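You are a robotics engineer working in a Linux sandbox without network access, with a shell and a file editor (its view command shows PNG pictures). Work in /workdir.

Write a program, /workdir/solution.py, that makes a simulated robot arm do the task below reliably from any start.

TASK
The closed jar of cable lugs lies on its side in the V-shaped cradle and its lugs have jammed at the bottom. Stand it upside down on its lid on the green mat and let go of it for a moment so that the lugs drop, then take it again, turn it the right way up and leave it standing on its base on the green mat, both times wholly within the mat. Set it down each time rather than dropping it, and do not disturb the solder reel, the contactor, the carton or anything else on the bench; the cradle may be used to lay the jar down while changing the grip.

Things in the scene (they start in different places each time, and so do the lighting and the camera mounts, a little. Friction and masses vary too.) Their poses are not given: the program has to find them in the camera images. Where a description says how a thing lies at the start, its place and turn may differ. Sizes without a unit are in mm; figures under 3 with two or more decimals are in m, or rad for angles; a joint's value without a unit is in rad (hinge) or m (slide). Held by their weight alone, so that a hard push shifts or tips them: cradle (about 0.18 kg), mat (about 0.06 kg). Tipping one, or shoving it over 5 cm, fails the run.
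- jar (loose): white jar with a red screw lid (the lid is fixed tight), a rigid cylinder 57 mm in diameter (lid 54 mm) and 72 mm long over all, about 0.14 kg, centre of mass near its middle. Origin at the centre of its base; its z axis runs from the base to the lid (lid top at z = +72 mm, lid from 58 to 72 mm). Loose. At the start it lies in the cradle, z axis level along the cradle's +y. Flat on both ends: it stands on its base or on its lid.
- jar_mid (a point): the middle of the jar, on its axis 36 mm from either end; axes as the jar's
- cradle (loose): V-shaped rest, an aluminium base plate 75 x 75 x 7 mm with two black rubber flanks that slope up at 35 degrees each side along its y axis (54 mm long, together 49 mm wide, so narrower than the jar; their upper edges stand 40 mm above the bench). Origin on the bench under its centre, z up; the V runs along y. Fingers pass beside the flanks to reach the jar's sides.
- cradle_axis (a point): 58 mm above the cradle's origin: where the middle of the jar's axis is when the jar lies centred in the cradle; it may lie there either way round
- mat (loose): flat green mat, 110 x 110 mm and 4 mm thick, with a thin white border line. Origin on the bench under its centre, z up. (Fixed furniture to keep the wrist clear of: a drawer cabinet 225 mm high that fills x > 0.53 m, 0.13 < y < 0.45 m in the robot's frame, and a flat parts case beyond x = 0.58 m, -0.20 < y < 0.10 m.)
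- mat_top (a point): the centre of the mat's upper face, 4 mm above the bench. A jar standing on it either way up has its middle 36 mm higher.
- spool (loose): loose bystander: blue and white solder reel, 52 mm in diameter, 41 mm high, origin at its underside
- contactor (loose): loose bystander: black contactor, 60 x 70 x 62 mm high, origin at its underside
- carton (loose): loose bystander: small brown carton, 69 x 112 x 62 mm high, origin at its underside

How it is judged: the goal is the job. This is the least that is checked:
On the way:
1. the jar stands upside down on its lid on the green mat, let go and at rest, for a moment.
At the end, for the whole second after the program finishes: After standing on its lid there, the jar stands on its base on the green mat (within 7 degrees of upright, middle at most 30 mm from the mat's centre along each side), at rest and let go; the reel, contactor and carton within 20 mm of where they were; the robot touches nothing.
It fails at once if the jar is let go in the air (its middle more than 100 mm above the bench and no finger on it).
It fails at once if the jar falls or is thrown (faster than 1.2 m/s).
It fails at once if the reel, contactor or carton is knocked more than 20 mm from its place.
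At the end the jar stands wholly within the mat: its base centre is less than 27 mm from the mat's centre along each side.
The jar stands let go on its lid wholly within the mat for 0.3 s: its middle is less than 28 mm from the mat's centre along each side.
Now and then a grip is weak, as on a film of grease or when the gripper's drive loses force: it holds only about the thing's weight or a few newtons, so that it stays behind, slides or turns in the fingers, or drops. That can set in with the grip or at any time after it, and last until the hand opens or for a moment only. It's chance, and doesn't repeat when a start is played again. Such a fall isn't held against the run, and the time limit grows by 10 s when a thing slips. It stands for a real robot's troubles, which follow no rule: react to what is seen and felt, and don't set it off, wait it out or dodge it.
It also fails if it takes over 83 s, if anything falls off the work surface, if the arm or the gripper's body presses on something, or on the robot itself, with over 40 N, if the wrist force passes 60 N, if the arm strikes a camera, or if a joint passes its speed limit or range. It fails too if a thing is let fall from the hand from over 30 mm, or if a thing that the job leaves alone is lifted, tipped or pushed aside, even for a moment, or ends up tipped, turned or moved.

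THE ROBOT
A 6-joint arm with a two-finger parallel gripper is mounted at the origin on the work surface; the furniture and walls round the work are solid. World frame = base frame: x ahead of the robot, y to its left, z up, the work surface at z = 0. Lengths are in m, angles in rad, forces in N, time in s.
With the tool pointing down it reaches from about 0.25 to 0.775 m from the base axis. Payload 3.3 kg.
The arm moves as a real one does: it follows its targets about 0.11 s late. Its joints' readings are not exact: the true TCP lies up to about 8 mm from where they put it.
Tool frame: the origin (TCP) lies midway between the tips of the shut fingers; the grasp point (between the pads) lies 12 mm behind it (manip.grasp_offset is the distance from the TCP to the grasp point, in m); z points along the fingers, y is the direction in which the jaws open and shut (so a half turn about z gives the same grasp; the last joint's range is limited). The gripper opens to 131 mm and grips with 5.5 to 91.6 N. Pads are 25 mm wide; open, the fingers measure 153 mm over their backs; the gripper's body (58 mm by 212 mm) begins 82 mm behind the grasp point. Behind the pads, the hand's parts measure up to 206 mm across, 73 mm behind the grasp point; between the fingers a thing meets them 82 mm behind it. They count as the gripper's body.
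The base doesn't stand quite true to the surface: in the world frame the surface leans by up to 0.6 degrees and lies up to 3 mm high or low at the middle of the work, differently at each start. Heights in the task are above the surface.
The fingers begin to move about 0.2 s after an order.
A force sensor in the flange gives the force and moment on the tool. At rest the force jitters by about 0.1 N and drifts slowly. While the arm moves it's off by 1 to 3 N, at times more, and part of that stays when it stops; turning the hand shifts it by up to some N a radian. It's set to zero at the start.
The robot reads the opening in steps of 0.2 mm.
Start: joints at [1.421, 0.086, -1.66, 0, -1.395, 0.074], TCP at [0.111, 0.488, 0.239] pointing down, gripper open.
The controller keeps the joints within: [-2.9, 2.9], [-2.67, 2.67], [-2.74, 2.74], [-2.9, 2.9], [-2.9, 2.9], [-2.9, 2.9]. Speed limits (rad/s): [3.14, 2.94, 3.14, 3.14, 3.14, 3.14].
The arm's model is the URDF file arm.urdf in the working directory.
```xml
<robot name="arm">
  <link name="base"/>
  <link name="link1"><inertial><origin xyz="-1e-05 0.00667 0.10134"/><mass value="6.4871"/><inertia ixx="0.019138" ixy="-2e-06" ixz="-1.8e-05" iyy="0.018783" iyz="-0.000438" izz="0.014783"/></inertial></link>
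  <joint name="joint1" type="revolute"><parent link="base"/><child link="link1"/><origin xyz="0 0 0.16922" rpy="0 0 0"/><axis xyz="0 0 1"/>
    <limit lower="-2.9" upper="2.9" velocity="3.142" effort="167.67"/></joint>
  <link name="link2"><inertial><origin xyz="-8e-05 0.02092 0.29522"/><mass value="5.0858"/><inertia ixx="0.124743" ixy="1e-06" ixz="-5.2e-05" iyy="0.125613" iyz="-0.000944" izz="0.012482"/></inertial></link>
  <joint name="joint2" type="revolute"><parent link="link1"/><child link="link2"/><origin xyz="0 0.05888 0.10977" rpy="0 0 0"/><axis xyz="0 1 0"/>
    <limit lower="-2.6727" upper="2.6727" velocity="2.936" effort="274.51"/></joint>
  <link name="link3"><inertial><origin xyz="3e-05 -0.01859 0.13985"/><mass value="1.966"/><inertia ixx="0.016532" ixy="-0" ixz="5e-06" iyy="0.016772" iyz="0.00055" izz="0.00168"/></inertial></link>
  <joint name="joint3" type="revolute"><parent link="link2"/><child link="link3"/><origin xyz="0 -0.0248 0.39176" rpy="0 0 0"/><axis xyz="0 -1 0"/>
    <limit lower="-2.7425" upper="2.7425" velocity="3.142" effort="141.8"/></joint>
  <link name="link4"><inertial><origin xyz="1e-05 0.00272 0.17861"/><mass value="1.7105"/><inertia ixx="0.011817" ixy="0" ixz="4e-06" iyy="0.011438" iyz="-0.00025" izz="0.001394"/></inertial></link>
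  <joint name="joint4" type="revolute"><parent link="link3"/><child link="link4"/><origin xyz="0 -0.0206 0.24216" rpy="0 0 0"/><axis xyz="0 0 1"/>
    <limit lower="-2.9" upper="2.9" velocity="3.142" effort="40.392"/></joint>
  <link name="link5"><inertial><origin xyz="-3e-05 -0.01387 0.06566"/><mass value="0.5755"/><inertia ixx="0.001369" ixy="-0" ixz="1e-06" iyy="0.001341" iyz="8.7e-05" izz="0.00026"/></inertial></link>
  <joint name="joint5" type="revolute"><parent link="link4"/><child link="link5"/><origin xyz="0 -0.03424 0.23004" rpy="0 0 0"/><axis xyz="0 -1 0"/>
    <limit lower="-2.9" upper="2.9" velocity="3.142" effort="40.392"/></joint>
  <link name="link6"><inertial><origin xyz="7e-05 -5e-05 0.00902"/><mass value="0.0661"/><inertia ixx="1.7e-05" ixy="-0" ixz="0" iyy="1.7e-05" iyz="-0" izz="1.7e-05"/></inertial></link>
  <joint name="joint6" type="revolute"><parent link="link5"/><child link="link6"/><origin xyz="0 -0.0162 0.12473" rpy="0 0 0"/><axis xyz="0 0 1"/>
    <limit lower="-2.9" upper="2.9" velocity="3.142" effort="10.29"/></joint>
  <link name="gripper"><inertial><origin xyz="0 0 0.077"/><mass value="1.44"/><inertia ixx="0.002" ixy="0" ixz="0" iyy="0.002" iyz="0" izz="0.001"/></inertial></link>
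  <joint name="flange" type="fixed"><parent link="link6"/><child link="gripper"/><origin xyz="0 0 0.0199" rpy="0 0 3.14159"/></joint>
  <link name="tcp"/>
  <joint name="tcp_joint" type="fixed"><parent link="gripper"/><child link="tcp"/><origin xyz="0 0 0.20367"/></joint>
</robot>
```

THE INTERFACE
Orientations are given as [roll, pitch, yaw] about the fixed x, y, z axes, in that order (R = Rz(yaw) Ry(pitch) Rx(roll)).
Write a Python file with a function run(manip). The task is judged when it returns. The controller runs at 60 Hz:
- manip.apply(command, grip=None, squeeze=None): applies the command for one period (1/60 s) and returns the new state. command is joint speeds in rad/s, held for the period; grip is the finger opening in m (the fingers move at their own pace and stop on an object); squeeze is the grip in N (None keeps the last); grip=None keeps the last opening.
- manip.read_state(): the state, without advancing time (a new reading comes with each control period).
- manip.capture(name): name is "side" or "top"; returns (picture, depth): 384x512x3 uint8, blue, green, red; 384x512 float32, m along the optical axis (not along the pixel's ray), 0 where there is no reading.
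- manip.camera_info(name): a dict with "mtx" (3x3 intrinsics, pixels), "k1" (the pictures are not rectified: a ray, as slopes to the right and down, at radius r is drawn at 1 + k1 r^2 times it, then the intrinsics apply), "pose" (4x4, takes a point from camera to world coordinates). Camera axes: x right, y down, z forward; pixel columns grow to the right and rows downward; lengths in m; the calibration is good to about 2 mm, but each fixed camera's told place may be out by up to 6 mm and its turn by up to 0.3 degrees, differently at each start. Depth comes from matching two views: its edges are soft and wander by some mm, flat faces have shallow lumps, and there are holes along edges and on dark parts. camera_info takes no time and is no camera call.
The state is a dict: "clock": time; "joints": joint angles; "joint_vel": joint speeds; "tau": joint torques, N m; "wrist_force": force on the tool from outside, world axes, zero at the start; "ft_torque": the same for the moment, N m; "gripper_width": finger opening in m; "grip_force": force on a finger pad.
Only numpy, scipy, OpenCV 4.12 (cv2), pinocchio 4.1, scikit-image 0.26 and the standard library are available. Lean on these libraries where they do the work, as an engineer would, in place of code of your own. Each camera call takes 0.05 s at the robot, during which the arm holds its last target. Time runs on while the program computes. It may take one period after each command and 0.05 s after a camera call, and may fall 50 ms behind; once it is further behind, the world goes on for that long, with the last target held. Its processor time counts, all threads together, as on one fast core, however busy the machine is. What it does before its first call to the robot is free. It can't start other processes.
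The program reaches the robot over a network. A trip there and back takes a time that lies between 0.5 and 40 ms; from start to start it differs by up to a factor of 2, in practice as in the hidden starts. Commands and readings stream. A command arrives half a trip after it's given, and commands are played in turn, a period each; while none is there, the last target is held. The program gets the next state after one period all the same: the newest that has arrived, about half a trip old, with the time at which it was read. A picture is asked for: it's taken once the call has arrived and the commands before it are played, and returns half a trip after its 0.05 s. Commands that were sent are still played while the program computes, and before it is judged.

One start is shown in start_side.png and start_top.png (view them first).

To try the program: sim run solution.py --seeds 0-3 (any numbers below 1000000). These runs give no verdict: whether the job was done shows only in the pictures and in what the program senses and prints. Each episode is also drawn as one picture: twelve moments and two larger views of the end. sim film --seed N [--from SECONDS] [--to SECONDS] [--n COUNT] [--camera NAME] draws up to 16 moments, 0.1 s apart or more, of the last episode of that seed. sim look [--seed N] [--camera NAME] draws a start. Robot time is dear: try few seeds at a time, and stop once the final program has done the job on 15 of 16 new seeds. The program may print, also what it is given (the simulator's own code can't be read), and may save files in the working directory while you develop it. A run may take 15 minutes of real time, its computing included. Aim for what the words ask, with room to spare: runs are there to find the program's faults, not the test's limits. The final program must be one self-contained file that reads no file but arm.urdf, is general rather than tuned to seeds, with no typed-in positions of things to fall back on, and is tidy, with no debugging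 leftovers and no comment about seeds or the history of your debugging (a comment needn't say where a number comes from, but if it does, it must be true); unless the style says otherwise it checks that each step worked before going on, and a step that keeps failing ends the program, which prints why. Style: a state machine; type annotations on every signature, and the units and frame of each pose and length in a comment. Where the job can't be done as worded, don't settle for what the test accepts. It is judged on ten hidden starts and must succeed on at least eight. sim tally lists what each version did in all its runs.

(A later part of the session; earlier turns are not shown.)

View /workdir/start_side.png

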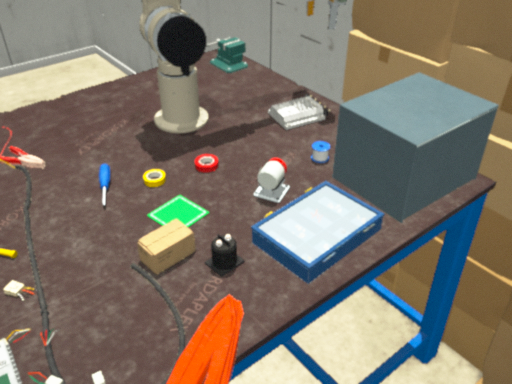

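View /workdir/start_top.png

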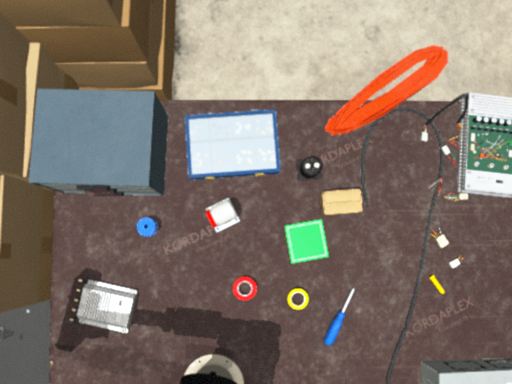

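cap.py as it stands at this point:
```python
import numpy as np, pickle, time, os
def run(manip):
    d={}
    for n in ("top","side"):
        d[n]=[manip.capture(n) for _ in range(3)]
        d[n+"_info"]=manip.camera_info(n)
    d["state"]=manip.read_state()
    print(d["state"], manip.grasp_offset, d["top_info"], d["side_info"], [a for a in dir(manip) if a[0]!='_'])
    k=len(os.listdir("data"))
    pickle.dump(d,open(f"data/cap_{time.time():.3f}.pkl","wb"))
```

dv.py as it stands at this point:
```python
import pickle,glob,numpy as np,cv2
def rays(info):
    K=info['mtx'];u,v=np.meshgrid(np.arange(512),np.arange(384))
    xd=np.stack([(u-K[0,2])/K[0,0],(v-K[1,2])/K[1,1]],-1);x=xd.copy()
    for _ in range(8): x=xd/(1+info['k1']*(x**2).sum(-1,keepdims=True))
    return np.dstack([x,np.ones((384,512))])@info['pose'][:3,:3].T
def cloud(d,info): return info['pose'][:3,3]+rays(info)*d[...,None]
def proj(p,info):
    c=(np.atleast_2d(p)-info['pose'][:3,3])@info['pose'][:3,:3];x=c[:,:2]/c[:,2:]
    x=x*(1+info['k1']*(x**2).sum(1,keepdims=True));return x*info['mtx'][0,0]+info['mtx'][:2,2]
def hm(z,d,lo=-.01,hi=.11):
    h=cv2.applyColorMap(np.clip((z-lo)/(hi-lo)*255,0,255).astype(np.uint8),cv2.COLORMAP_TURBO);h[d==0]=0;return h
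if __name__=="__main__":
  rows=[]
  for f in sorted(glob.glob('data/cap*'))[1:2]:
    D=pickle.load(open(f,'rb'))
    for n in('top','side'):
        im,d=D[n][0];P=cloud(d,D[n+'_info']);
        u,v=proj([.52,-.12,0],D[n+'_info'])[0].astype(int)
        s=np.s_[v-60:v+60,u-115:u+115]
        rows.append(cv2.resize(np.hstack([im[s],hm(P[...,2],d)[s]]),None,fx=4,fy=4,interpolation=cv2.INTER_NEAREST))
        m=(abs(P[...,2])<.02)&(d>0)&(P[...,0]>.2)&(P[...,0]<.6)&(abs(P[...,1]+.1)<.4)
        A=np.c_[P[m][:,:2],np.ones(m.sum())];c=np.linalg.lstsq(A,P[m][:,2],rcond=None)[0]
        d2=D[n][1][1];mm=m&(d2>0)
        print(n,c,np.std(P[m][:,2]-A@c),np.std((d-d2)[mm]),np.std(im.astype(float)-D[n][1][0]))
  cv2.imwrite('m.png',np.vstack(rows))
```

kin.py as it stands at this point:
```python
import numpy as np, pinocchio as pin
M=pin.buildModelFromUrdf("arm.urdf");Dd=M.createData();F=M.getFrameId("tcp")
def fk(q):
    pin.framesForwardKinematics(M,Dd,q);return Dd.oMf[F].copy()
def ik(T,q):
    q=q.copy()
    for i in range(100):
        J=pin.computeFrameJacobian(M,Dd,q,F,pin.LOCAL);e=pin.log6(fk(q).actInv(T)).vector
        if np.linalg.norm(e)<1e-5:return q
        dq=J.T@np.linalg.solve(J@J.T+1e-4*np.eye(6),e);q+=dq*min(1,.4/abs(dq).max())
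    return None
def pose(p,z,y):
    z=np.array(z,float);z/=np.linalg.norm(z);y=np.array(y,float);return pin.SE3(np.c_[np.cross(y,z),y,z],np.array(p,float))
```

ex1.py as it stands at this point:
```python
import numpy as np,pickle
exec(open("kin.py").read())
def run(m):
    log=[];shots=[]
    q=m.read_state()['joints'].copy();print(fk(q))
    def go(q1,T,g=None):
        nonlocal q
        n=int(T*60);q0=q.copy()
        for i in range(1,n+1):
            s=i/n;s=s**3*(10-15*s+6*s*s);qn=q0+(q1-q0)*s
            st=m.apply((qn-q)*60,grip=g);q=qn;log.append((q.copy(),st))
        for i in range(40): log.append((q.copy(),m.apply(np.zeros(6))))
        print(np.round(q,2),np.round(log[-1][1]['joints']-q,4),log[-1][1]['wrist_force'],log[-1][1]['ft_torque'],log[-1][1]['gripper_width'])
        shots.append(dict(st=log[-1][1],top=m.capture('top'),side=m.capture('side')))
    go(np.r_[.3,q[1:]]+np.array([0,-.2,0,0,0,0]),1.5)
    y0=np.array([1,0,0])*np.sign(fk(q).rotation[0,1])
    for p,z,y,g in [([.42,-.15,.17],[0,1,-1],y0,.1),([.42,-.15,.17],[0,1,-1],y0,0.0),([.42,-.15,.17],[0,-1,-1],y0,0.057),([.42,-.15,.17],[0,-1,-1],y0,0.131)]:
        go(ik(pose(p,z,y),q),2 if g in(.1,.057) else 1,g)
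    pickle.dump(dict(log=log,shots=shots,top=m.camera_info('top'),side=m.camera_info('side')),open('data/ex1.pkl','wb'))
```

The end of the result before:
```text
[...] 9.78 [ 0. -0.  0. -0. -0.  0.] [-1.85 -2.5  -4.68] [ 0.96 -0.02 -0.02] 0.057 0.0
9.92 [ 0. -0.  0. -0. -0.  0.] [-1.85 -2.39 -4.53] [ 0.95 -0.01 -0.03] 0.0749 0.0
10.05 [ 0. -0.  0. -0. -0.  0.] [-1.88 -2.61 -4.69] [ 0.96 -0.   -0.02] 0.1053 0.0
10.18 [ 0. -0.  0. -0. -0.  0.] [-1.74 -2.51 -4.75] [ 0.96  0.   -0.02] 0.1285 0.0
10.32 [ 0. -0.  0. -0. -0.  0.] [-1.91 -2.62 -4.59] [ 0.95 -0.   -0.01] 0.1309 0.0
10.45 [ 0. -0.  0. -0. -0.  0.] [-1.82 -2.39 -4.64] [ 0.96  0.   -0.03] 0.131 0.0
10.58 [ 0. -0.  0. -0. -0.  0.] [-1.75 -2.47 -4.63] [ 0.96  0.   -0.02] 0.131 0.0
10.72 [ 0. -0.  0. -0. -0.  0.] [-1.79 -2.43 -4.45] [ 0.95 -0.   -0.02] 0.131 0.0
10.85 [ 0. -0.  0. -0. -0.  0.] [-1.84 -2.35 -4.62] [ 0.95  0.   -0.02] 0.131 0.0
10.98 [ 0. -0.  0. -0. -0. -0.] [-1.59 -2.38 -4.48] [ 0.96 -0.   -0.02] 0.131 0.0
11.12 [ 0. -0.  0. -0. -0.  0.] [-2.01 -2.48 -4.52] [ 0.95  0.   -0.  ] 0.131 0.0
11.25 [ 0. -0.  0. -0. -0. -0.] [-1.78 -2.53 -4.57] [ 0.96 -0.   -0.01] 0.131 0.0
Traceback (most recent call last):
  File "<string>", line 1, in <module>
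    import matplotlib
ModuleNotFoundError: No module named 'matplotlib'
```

```bash
cd /workdir; rm data/cap_*; cat > cap.py <<'E'
import pickle, time
def run(manip):
    d={}
    for n in ("top","side"):
        d[n]=[manip.capture(n) for _ in range(3)]
        d[n+"_info"]=manip.camera_info(n)
    d["state"]=manip.read_state()
    k=round(float(d["top_info"]["pose"][0,3]),6);print(k)
    pickle.dump(d,open(f"data/cap_{k}.pkl","wb"))
E
sim run cap.py --seeds 0-19 > cap.log; python3 - <<'E'
import re,os
for s,k in re.findall(r'seed (\d+): ran.*?printed:\s+([\d.]+)',open('cap.log').read(),re.S): os.rename(f'data/cap_{k}.pkl',f'data/s{int(s):02d}.pkl')
E
ls data; python3 -c "
from dv import *
from kin import *
D=pickle.load(open('data/ex1.pkl','rb'));rows=[]
for S in [D['shots'][i] for i in (1,3)]:
  T=fk(S['st']['joints']);A=np.zeros((500,1600,3),np.uint8)+60
  for n in('top','side'):
    im,d=S[n];P=cloud(d,D[n])[d>0];c=im[d>0];L=(P-T.translation)@T.rotation
    m=(abs(L[:,0])<.1)&(abs(L[:,1])<.125)&(L[:,2]<.02)&(L[:,2]>-.38)
    for l,cc in zip(L[m],c[m]):
      cc=tuple(map(int,cc))
      cv2.circle(A,(int(40-l[2]*2000),int(250+l[1]*2000)),2,cc,-1);cv2.circle(A,(int(840-l[2]*2000),int(250+l[0]*2000)),2,cc,-1)
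  for k in range(8):
    for o in(40,840): cv2.line(A,(o+k*100,0),(o+k*100,500),(255,0,0))
  for k in range(5): cv2.line(A,(0,50+k*100),(1600,50+k*100),(255,0,0))
  rows.append(A)
cv2.imwrite('m.png',np.vstack(rows))
"
```

View /workdir/m.png

```text
ex1.pkl
s00.pkl
s01.pkl
s02.pkl
s03.pkl
s04.pkl
s05.pkl
s06.pkl
s07.pkl
s08.pkl
s09.pkl
s10.pkl
s11.pkl
s12.pkl
s13.pkl
s14.pkl
s15.pkl
s16.pkl
s17.pkl
s18.pkl
s19.pkl
```

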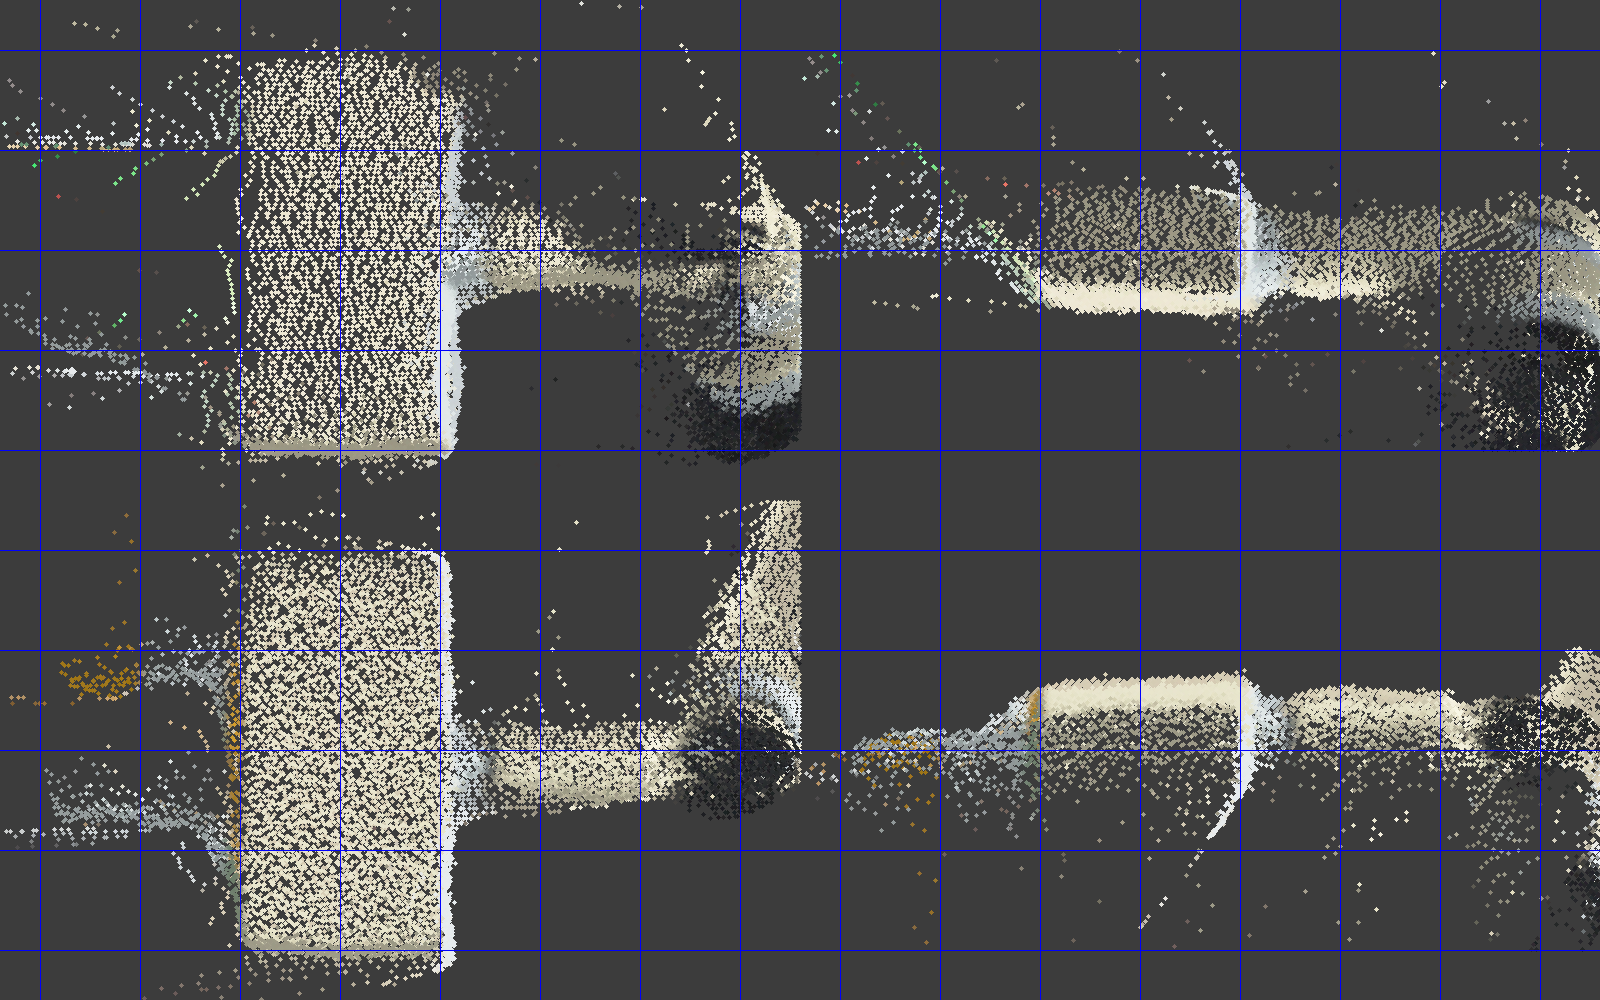

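```bash
cd /workdir; cat > t1.py <<'E'
from dv import *
from kin import *
import itertools
D=pickle.load(open('data/ex1.pkl','rb'));B=pickle.load(open('data/s00.pkl','rb'));rows=[]
def boxes(w):
    b=[((-.029,.029),(-.106,.106),(-.204,-.094))]
    for s in(-1,1): b+=[((-.0125,.0125),(s*w/2,s*(w/2+.011)),(-.085,0)),((-.0125,.0125),(s*w/2,s*(w/2+.0375)),(-.094,-.085))]
    return [np.array(list(itertools.product(*x))) for x in b]
for S in [D['shots'][i] for i in (1,3,4)]:
  r=[]
  for n in('top','side'):
    im,d=S[n];T=fk(S['st']['joints']);uv=proj(T.act(np.array([0,0,-.09])),D[n])[0];u,v=uv.astype(int)
    bg=np.median([x[1] for x in B[n]],0);fg=np.where(d==0,100,np.clip((bg-d)/.06,0,1)*255).astype(np.uint8)
    s=np.s_[v-58:v+58,u-58:u+58]
    for a in (cv2.resize(im[s],None,fx=4,fy=4,interpolation=cv2.INTER_CUBIC),cv2.cvtColor(cv2.resize(fg[s],None,fx=4,fy=4,interpolation=0),8)):
      for b in boxes(S['st']['gripper_width']):
        p=(proj(b@T.rotation.T+T.translation,D[n])-[u-58,v-58]+.5)*4-.5
        cv2.polylines(a,[cv2.convexHull(p.round().astype(np.int32))],True,(255,0,255))
      r.append(a)
  rows.append(np.hstack(r))
cv2.imwrite('m.png',np.vstack(rows))
E
python3 t1.py
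```

View /workdir/m.png

```bash
cd /workdir; python3 -c "
from dv import *
rows=[]
for f in sorted(glob.glob('data/s??.pkl')):
    D=pickle.load(open(f,'rb'));im,d=D['top'][0];P=cloud(d,D['top_info'])
    i=im.astype(int);m=(i[...,2]>2*i[...,1])&(i[...,2]>130)&(P[...,2]>.05)&(P[...,0]<.66)&(d>0);p=P[m].mean(0);r=[]
    g=(i[...,1]>1.6*i[...,2])&(i[...,1]>150)&(d>0)&(P[...,1]>-.5)
    print(f,p.round(3),P[g].mean(0).round(3),np.median(im[m],0),np.median(im[g],0),np.median(im[150:350,100:400],(0,1)))
    for n in('top','side'):
        u,v=proj(p-[0,.025,.025],D[n+'_info'])[0].astype(int)
        r.append(cv2.resize(D[n][0][0][v-29:v+29,u-29:u+29],None,fx=4,fy=4,interpolation=2))
    rows.append(np.hstack(r))
cv2.imwrite('m2.png',np.vstack([np.hstack(rows[i:i+4]) for i in range(0,20,4)]))
"
```

View /workdir/m2.png

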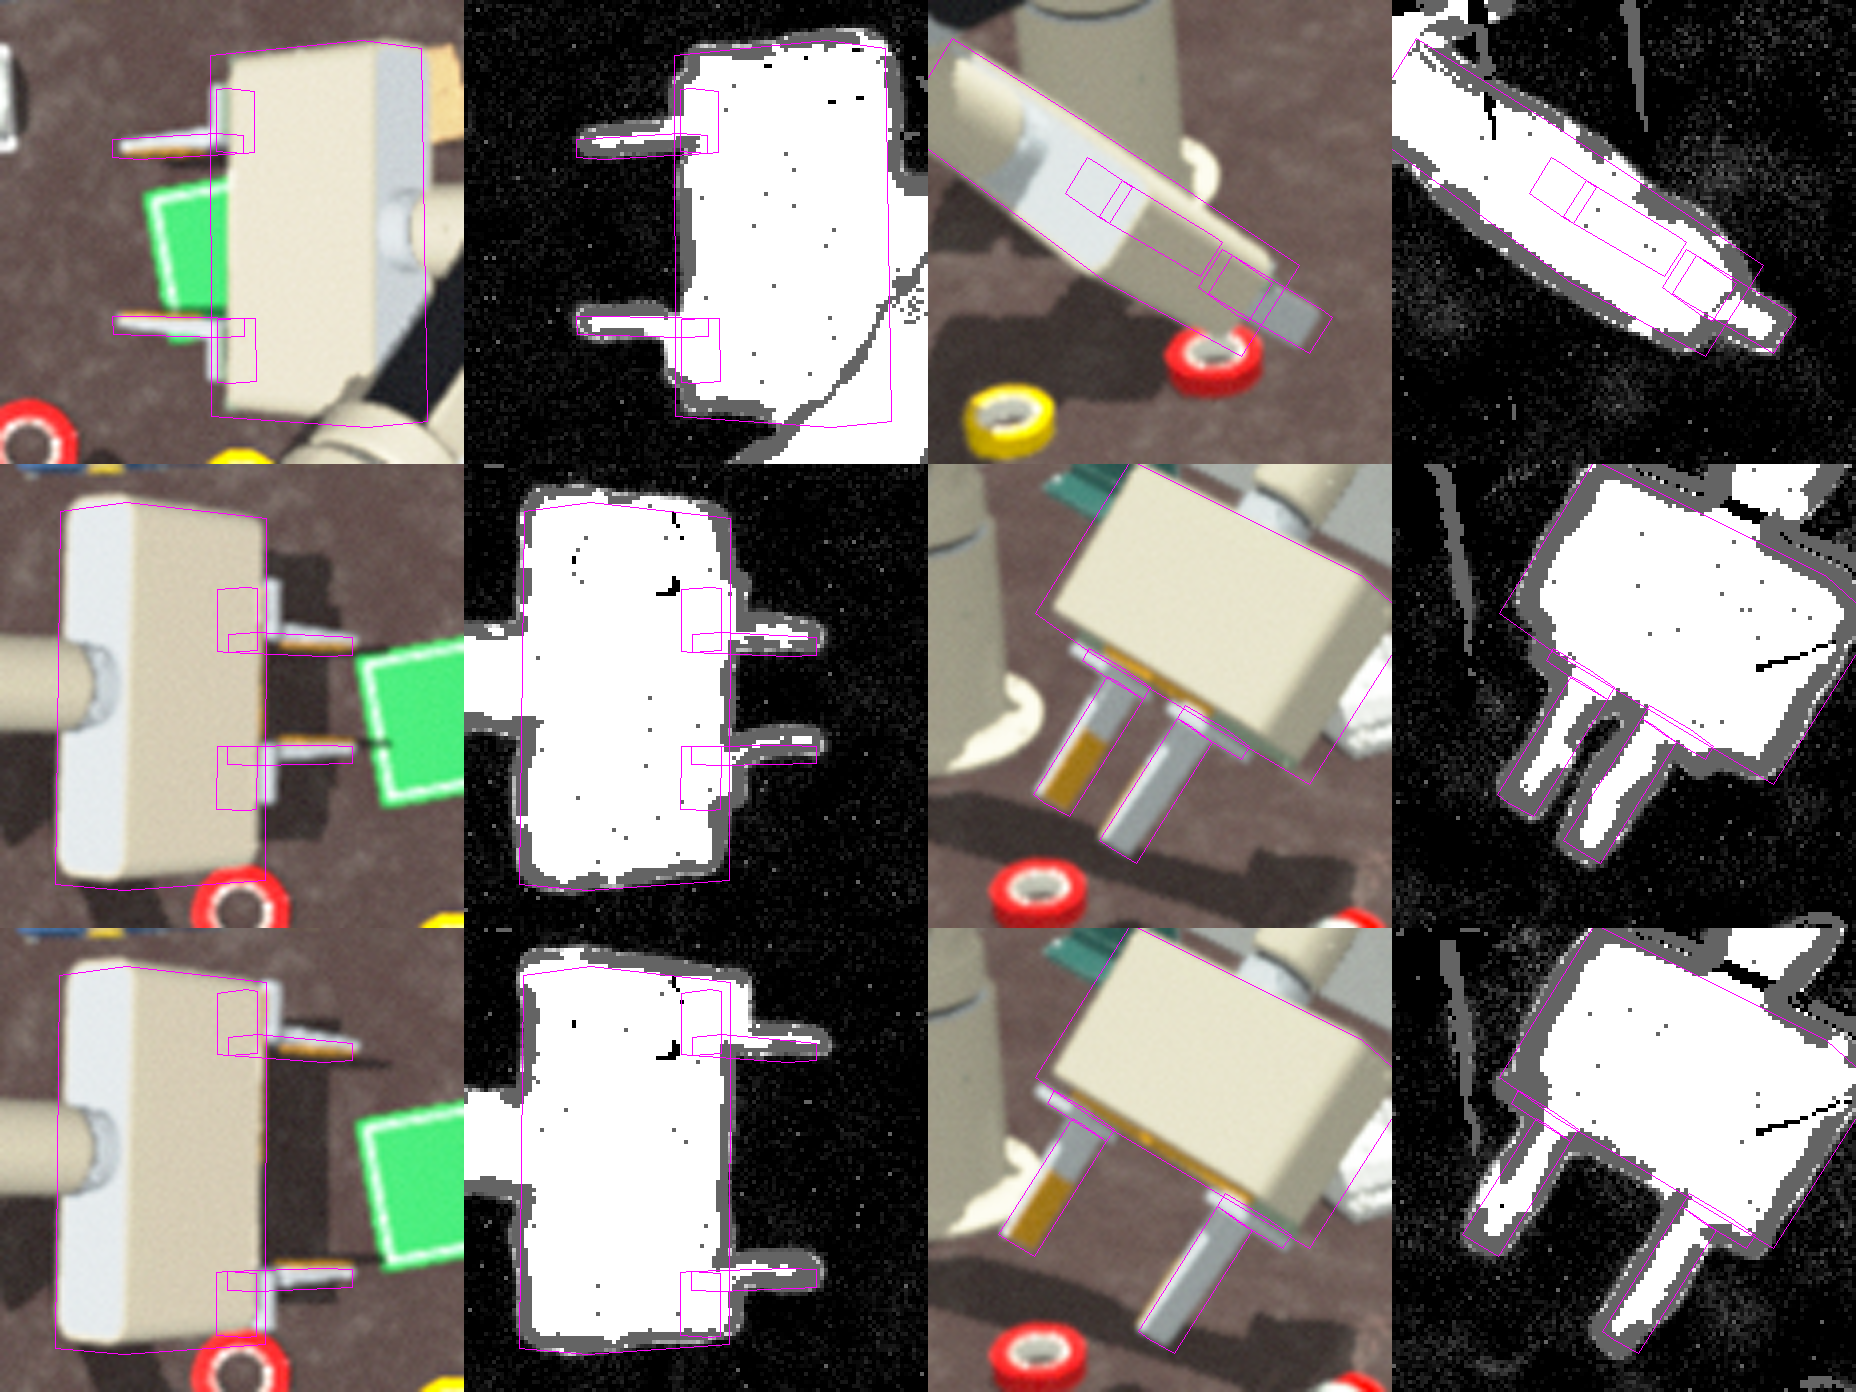

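```text
data/s00.pkl [ 0.519 -0.005  0.075] [ 0.401 -0.171  0.012] [ 45.  49. 250.] [127. 238.  75.] [ 84.  88. 104.]
data/s01.pkl [ 0.548 -0.294  0.071] [0.487 0.062 0.002] [ 27.5  33.  245.5] [110. 235.  64.] [ 77.  84. 103.]
data/s02.pkl [0.486 0.032 0.076] [ 0.441 -0.237  0.011] [ 38.  40. 251.] [120. 234.  69.] [ 81.  86. 105.]
data/s03.pkl [ 0.482 -0.338  0.072] [0.465 0.025 0.005] [ 31.  32. 246.] [161. 251. 102.] [ 82.  85. 102.]
data/s04.pkl [ 0.431 -0.019  0.07 ] [ 0.531 -0.244  0.008] [ 39.  44. 253.] [135. 246.  72.] [ 86.  90. 109.]
data/s05.pkl [ 0.477 -0.425  0.069] [ 0.458 -0.071  0.003] [ 28.  33. 251.] [166.5 253.  107. ] [ 83.  89. 111.]
data/s06.pkl [ 0.391 -0.22   0.078] [ 0.434 -0.081  0.01 ] [ 60.   71.  247.5] [157. 251.  97.] [ 88.  91. 108.]
data/s07.pkl [ 0.458 -0.265  0.078] [0.481 0.002 0.014] [ 30.  34. 243.] [153.5 251.   86. ] [ 80.  83. 100.]
data/s08.pkl [0.458 0.06  0.074] [ 0.495 -0.335  0.012] [ 26.  35. 253.] [132. 250.  77.] [ 80.  88. 111.]
data/s09.pkl [ 0.382 -0.289  0.078] [0.491 0.01  0.004] [ 26.  32. 244.] [149. 250.  92.] [ 78.  83. 100.]
data/s10.pkl [ 0.431 -0.143  0.076] [ 0.436 -0.314  0.003] [ 54.   58.5 243.5] [136. 236.  93.] [ 85.  89. 108.]
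data/s11.pkl [0.426 0.013 0.073] [ 0.375 -0.295  0.006] [ 35.  39. 253.] [125. 238.  60.] [ 82.  85. 103.]
data/s12.pkl [ 0.385 -0.256  0.076] [ 0.497 -0.096  0.01 ] [ 36.5  39.5 244. ] [170. 252. 107.] [ 81.  84. 101.]
data/s13.pkl [ 0.443 -0.203  0.079] [ 0.463 -0.068  0.011] [ 51.  59. 245.] [154. 246.  99.] [ 85.  89. 104.]
data/s14.pkl [ 0.553 -0.24   0.073] [ 0.424 -0.025  0.009] [ 36.  40. 248.] [148. 251.  93.] [ 86.  91. 111.]
data/s15.pkl [0.462 0.101 0.073] [ 0.479 -0.308  0.008] [ 57.  57. 251.] [148. 249.  96.] [ 91.  96. 114.]
data/s16.pkl [ 0.366 -0.292  0.075] [ 0.476 -0.073  0.007] [ 32.  37. 250.] [132. 242.  71.] [ 84.  89. 106.]
data/s17.pkl [0.438 0.044 0.067] [ 0.379 -0.291 -0.001] [ 47.  54. 248.] [118. 240.  78.] [ 75.  84. 102.]
data/s18.pkl [ 0.511 -0.315  0.065] [ 0.431  0.065 -0.001] [ 33.5  36.5 249. ] [145. 250.  89.] [ 83.  88. 106.]
data/s19.pkl [ 0.496 -0.255  0.073] [ 0.494 -0.025  0.005] [ 37.  41. 251.] [146. 241.  95.] [ 86.  89. 107.]
```

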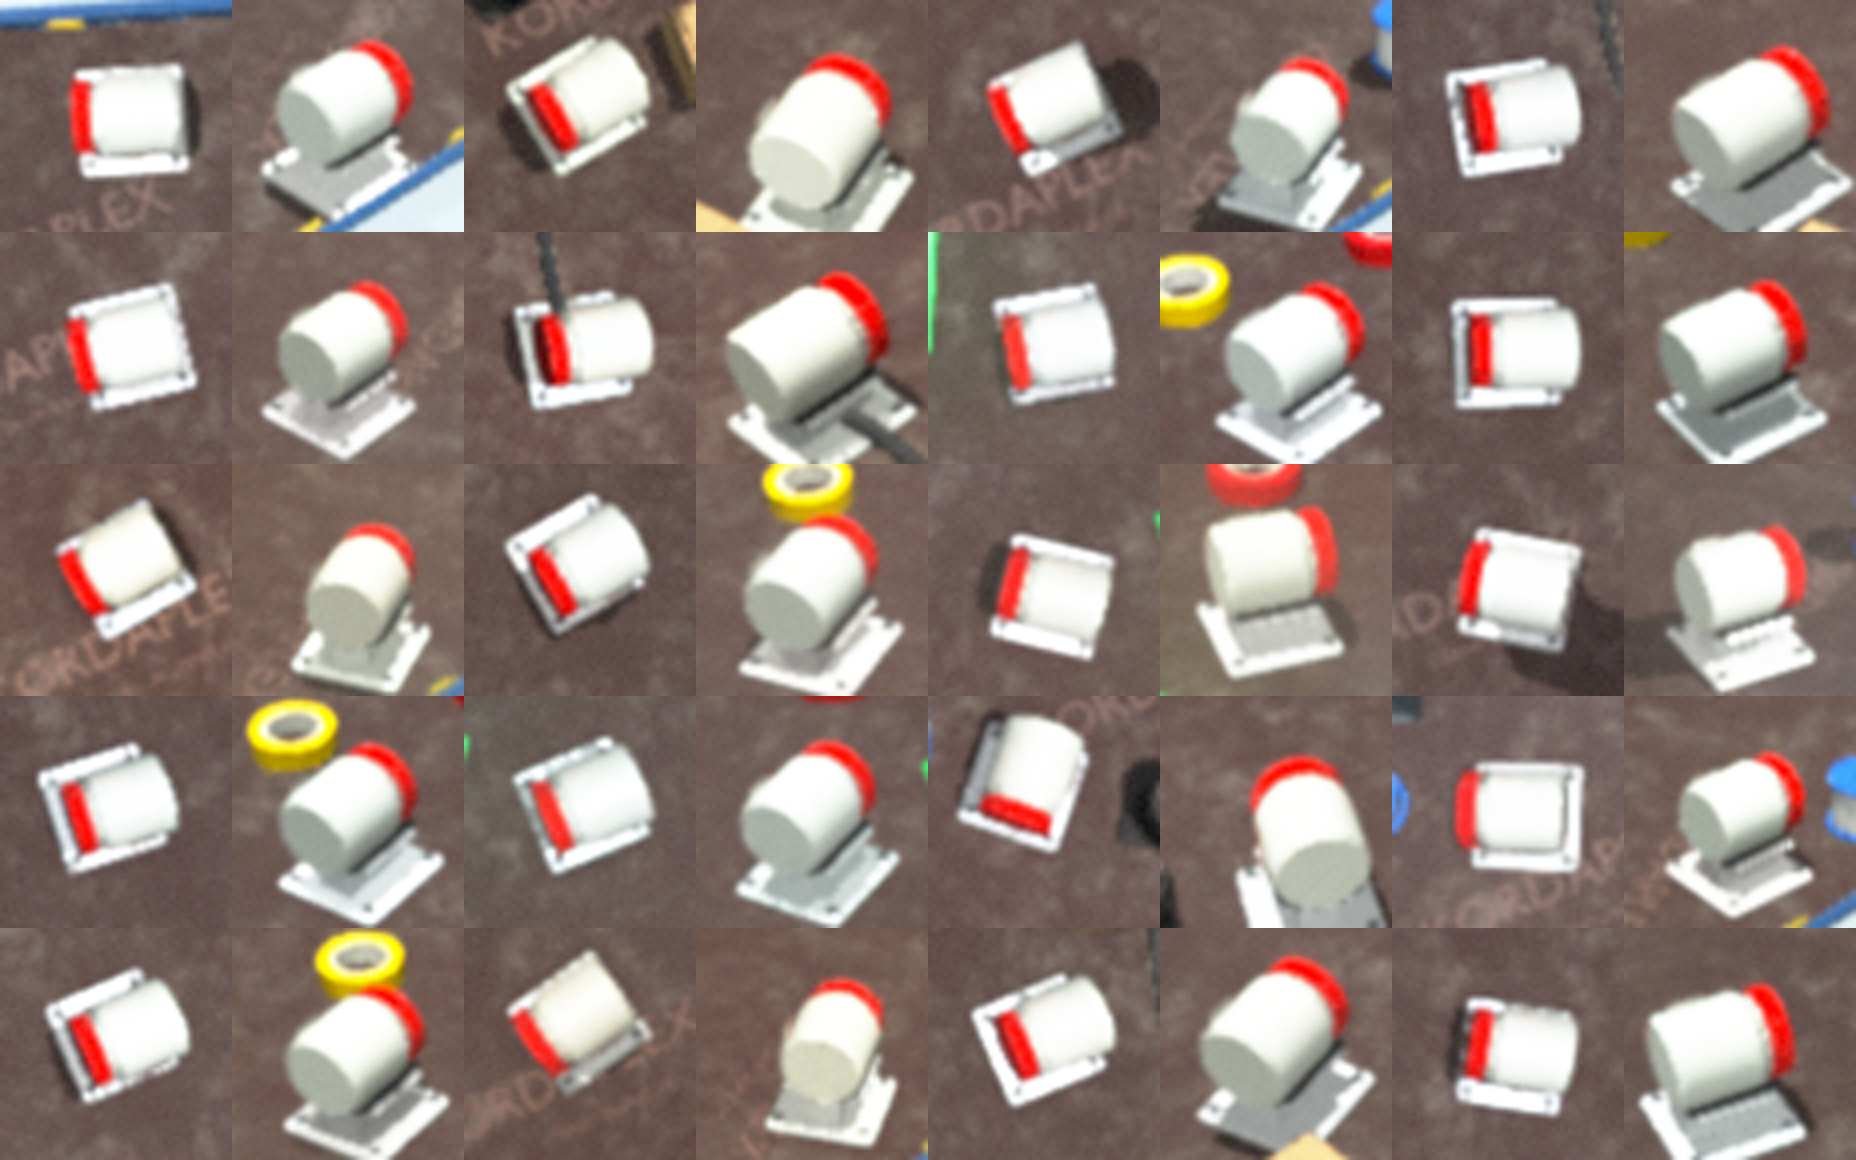

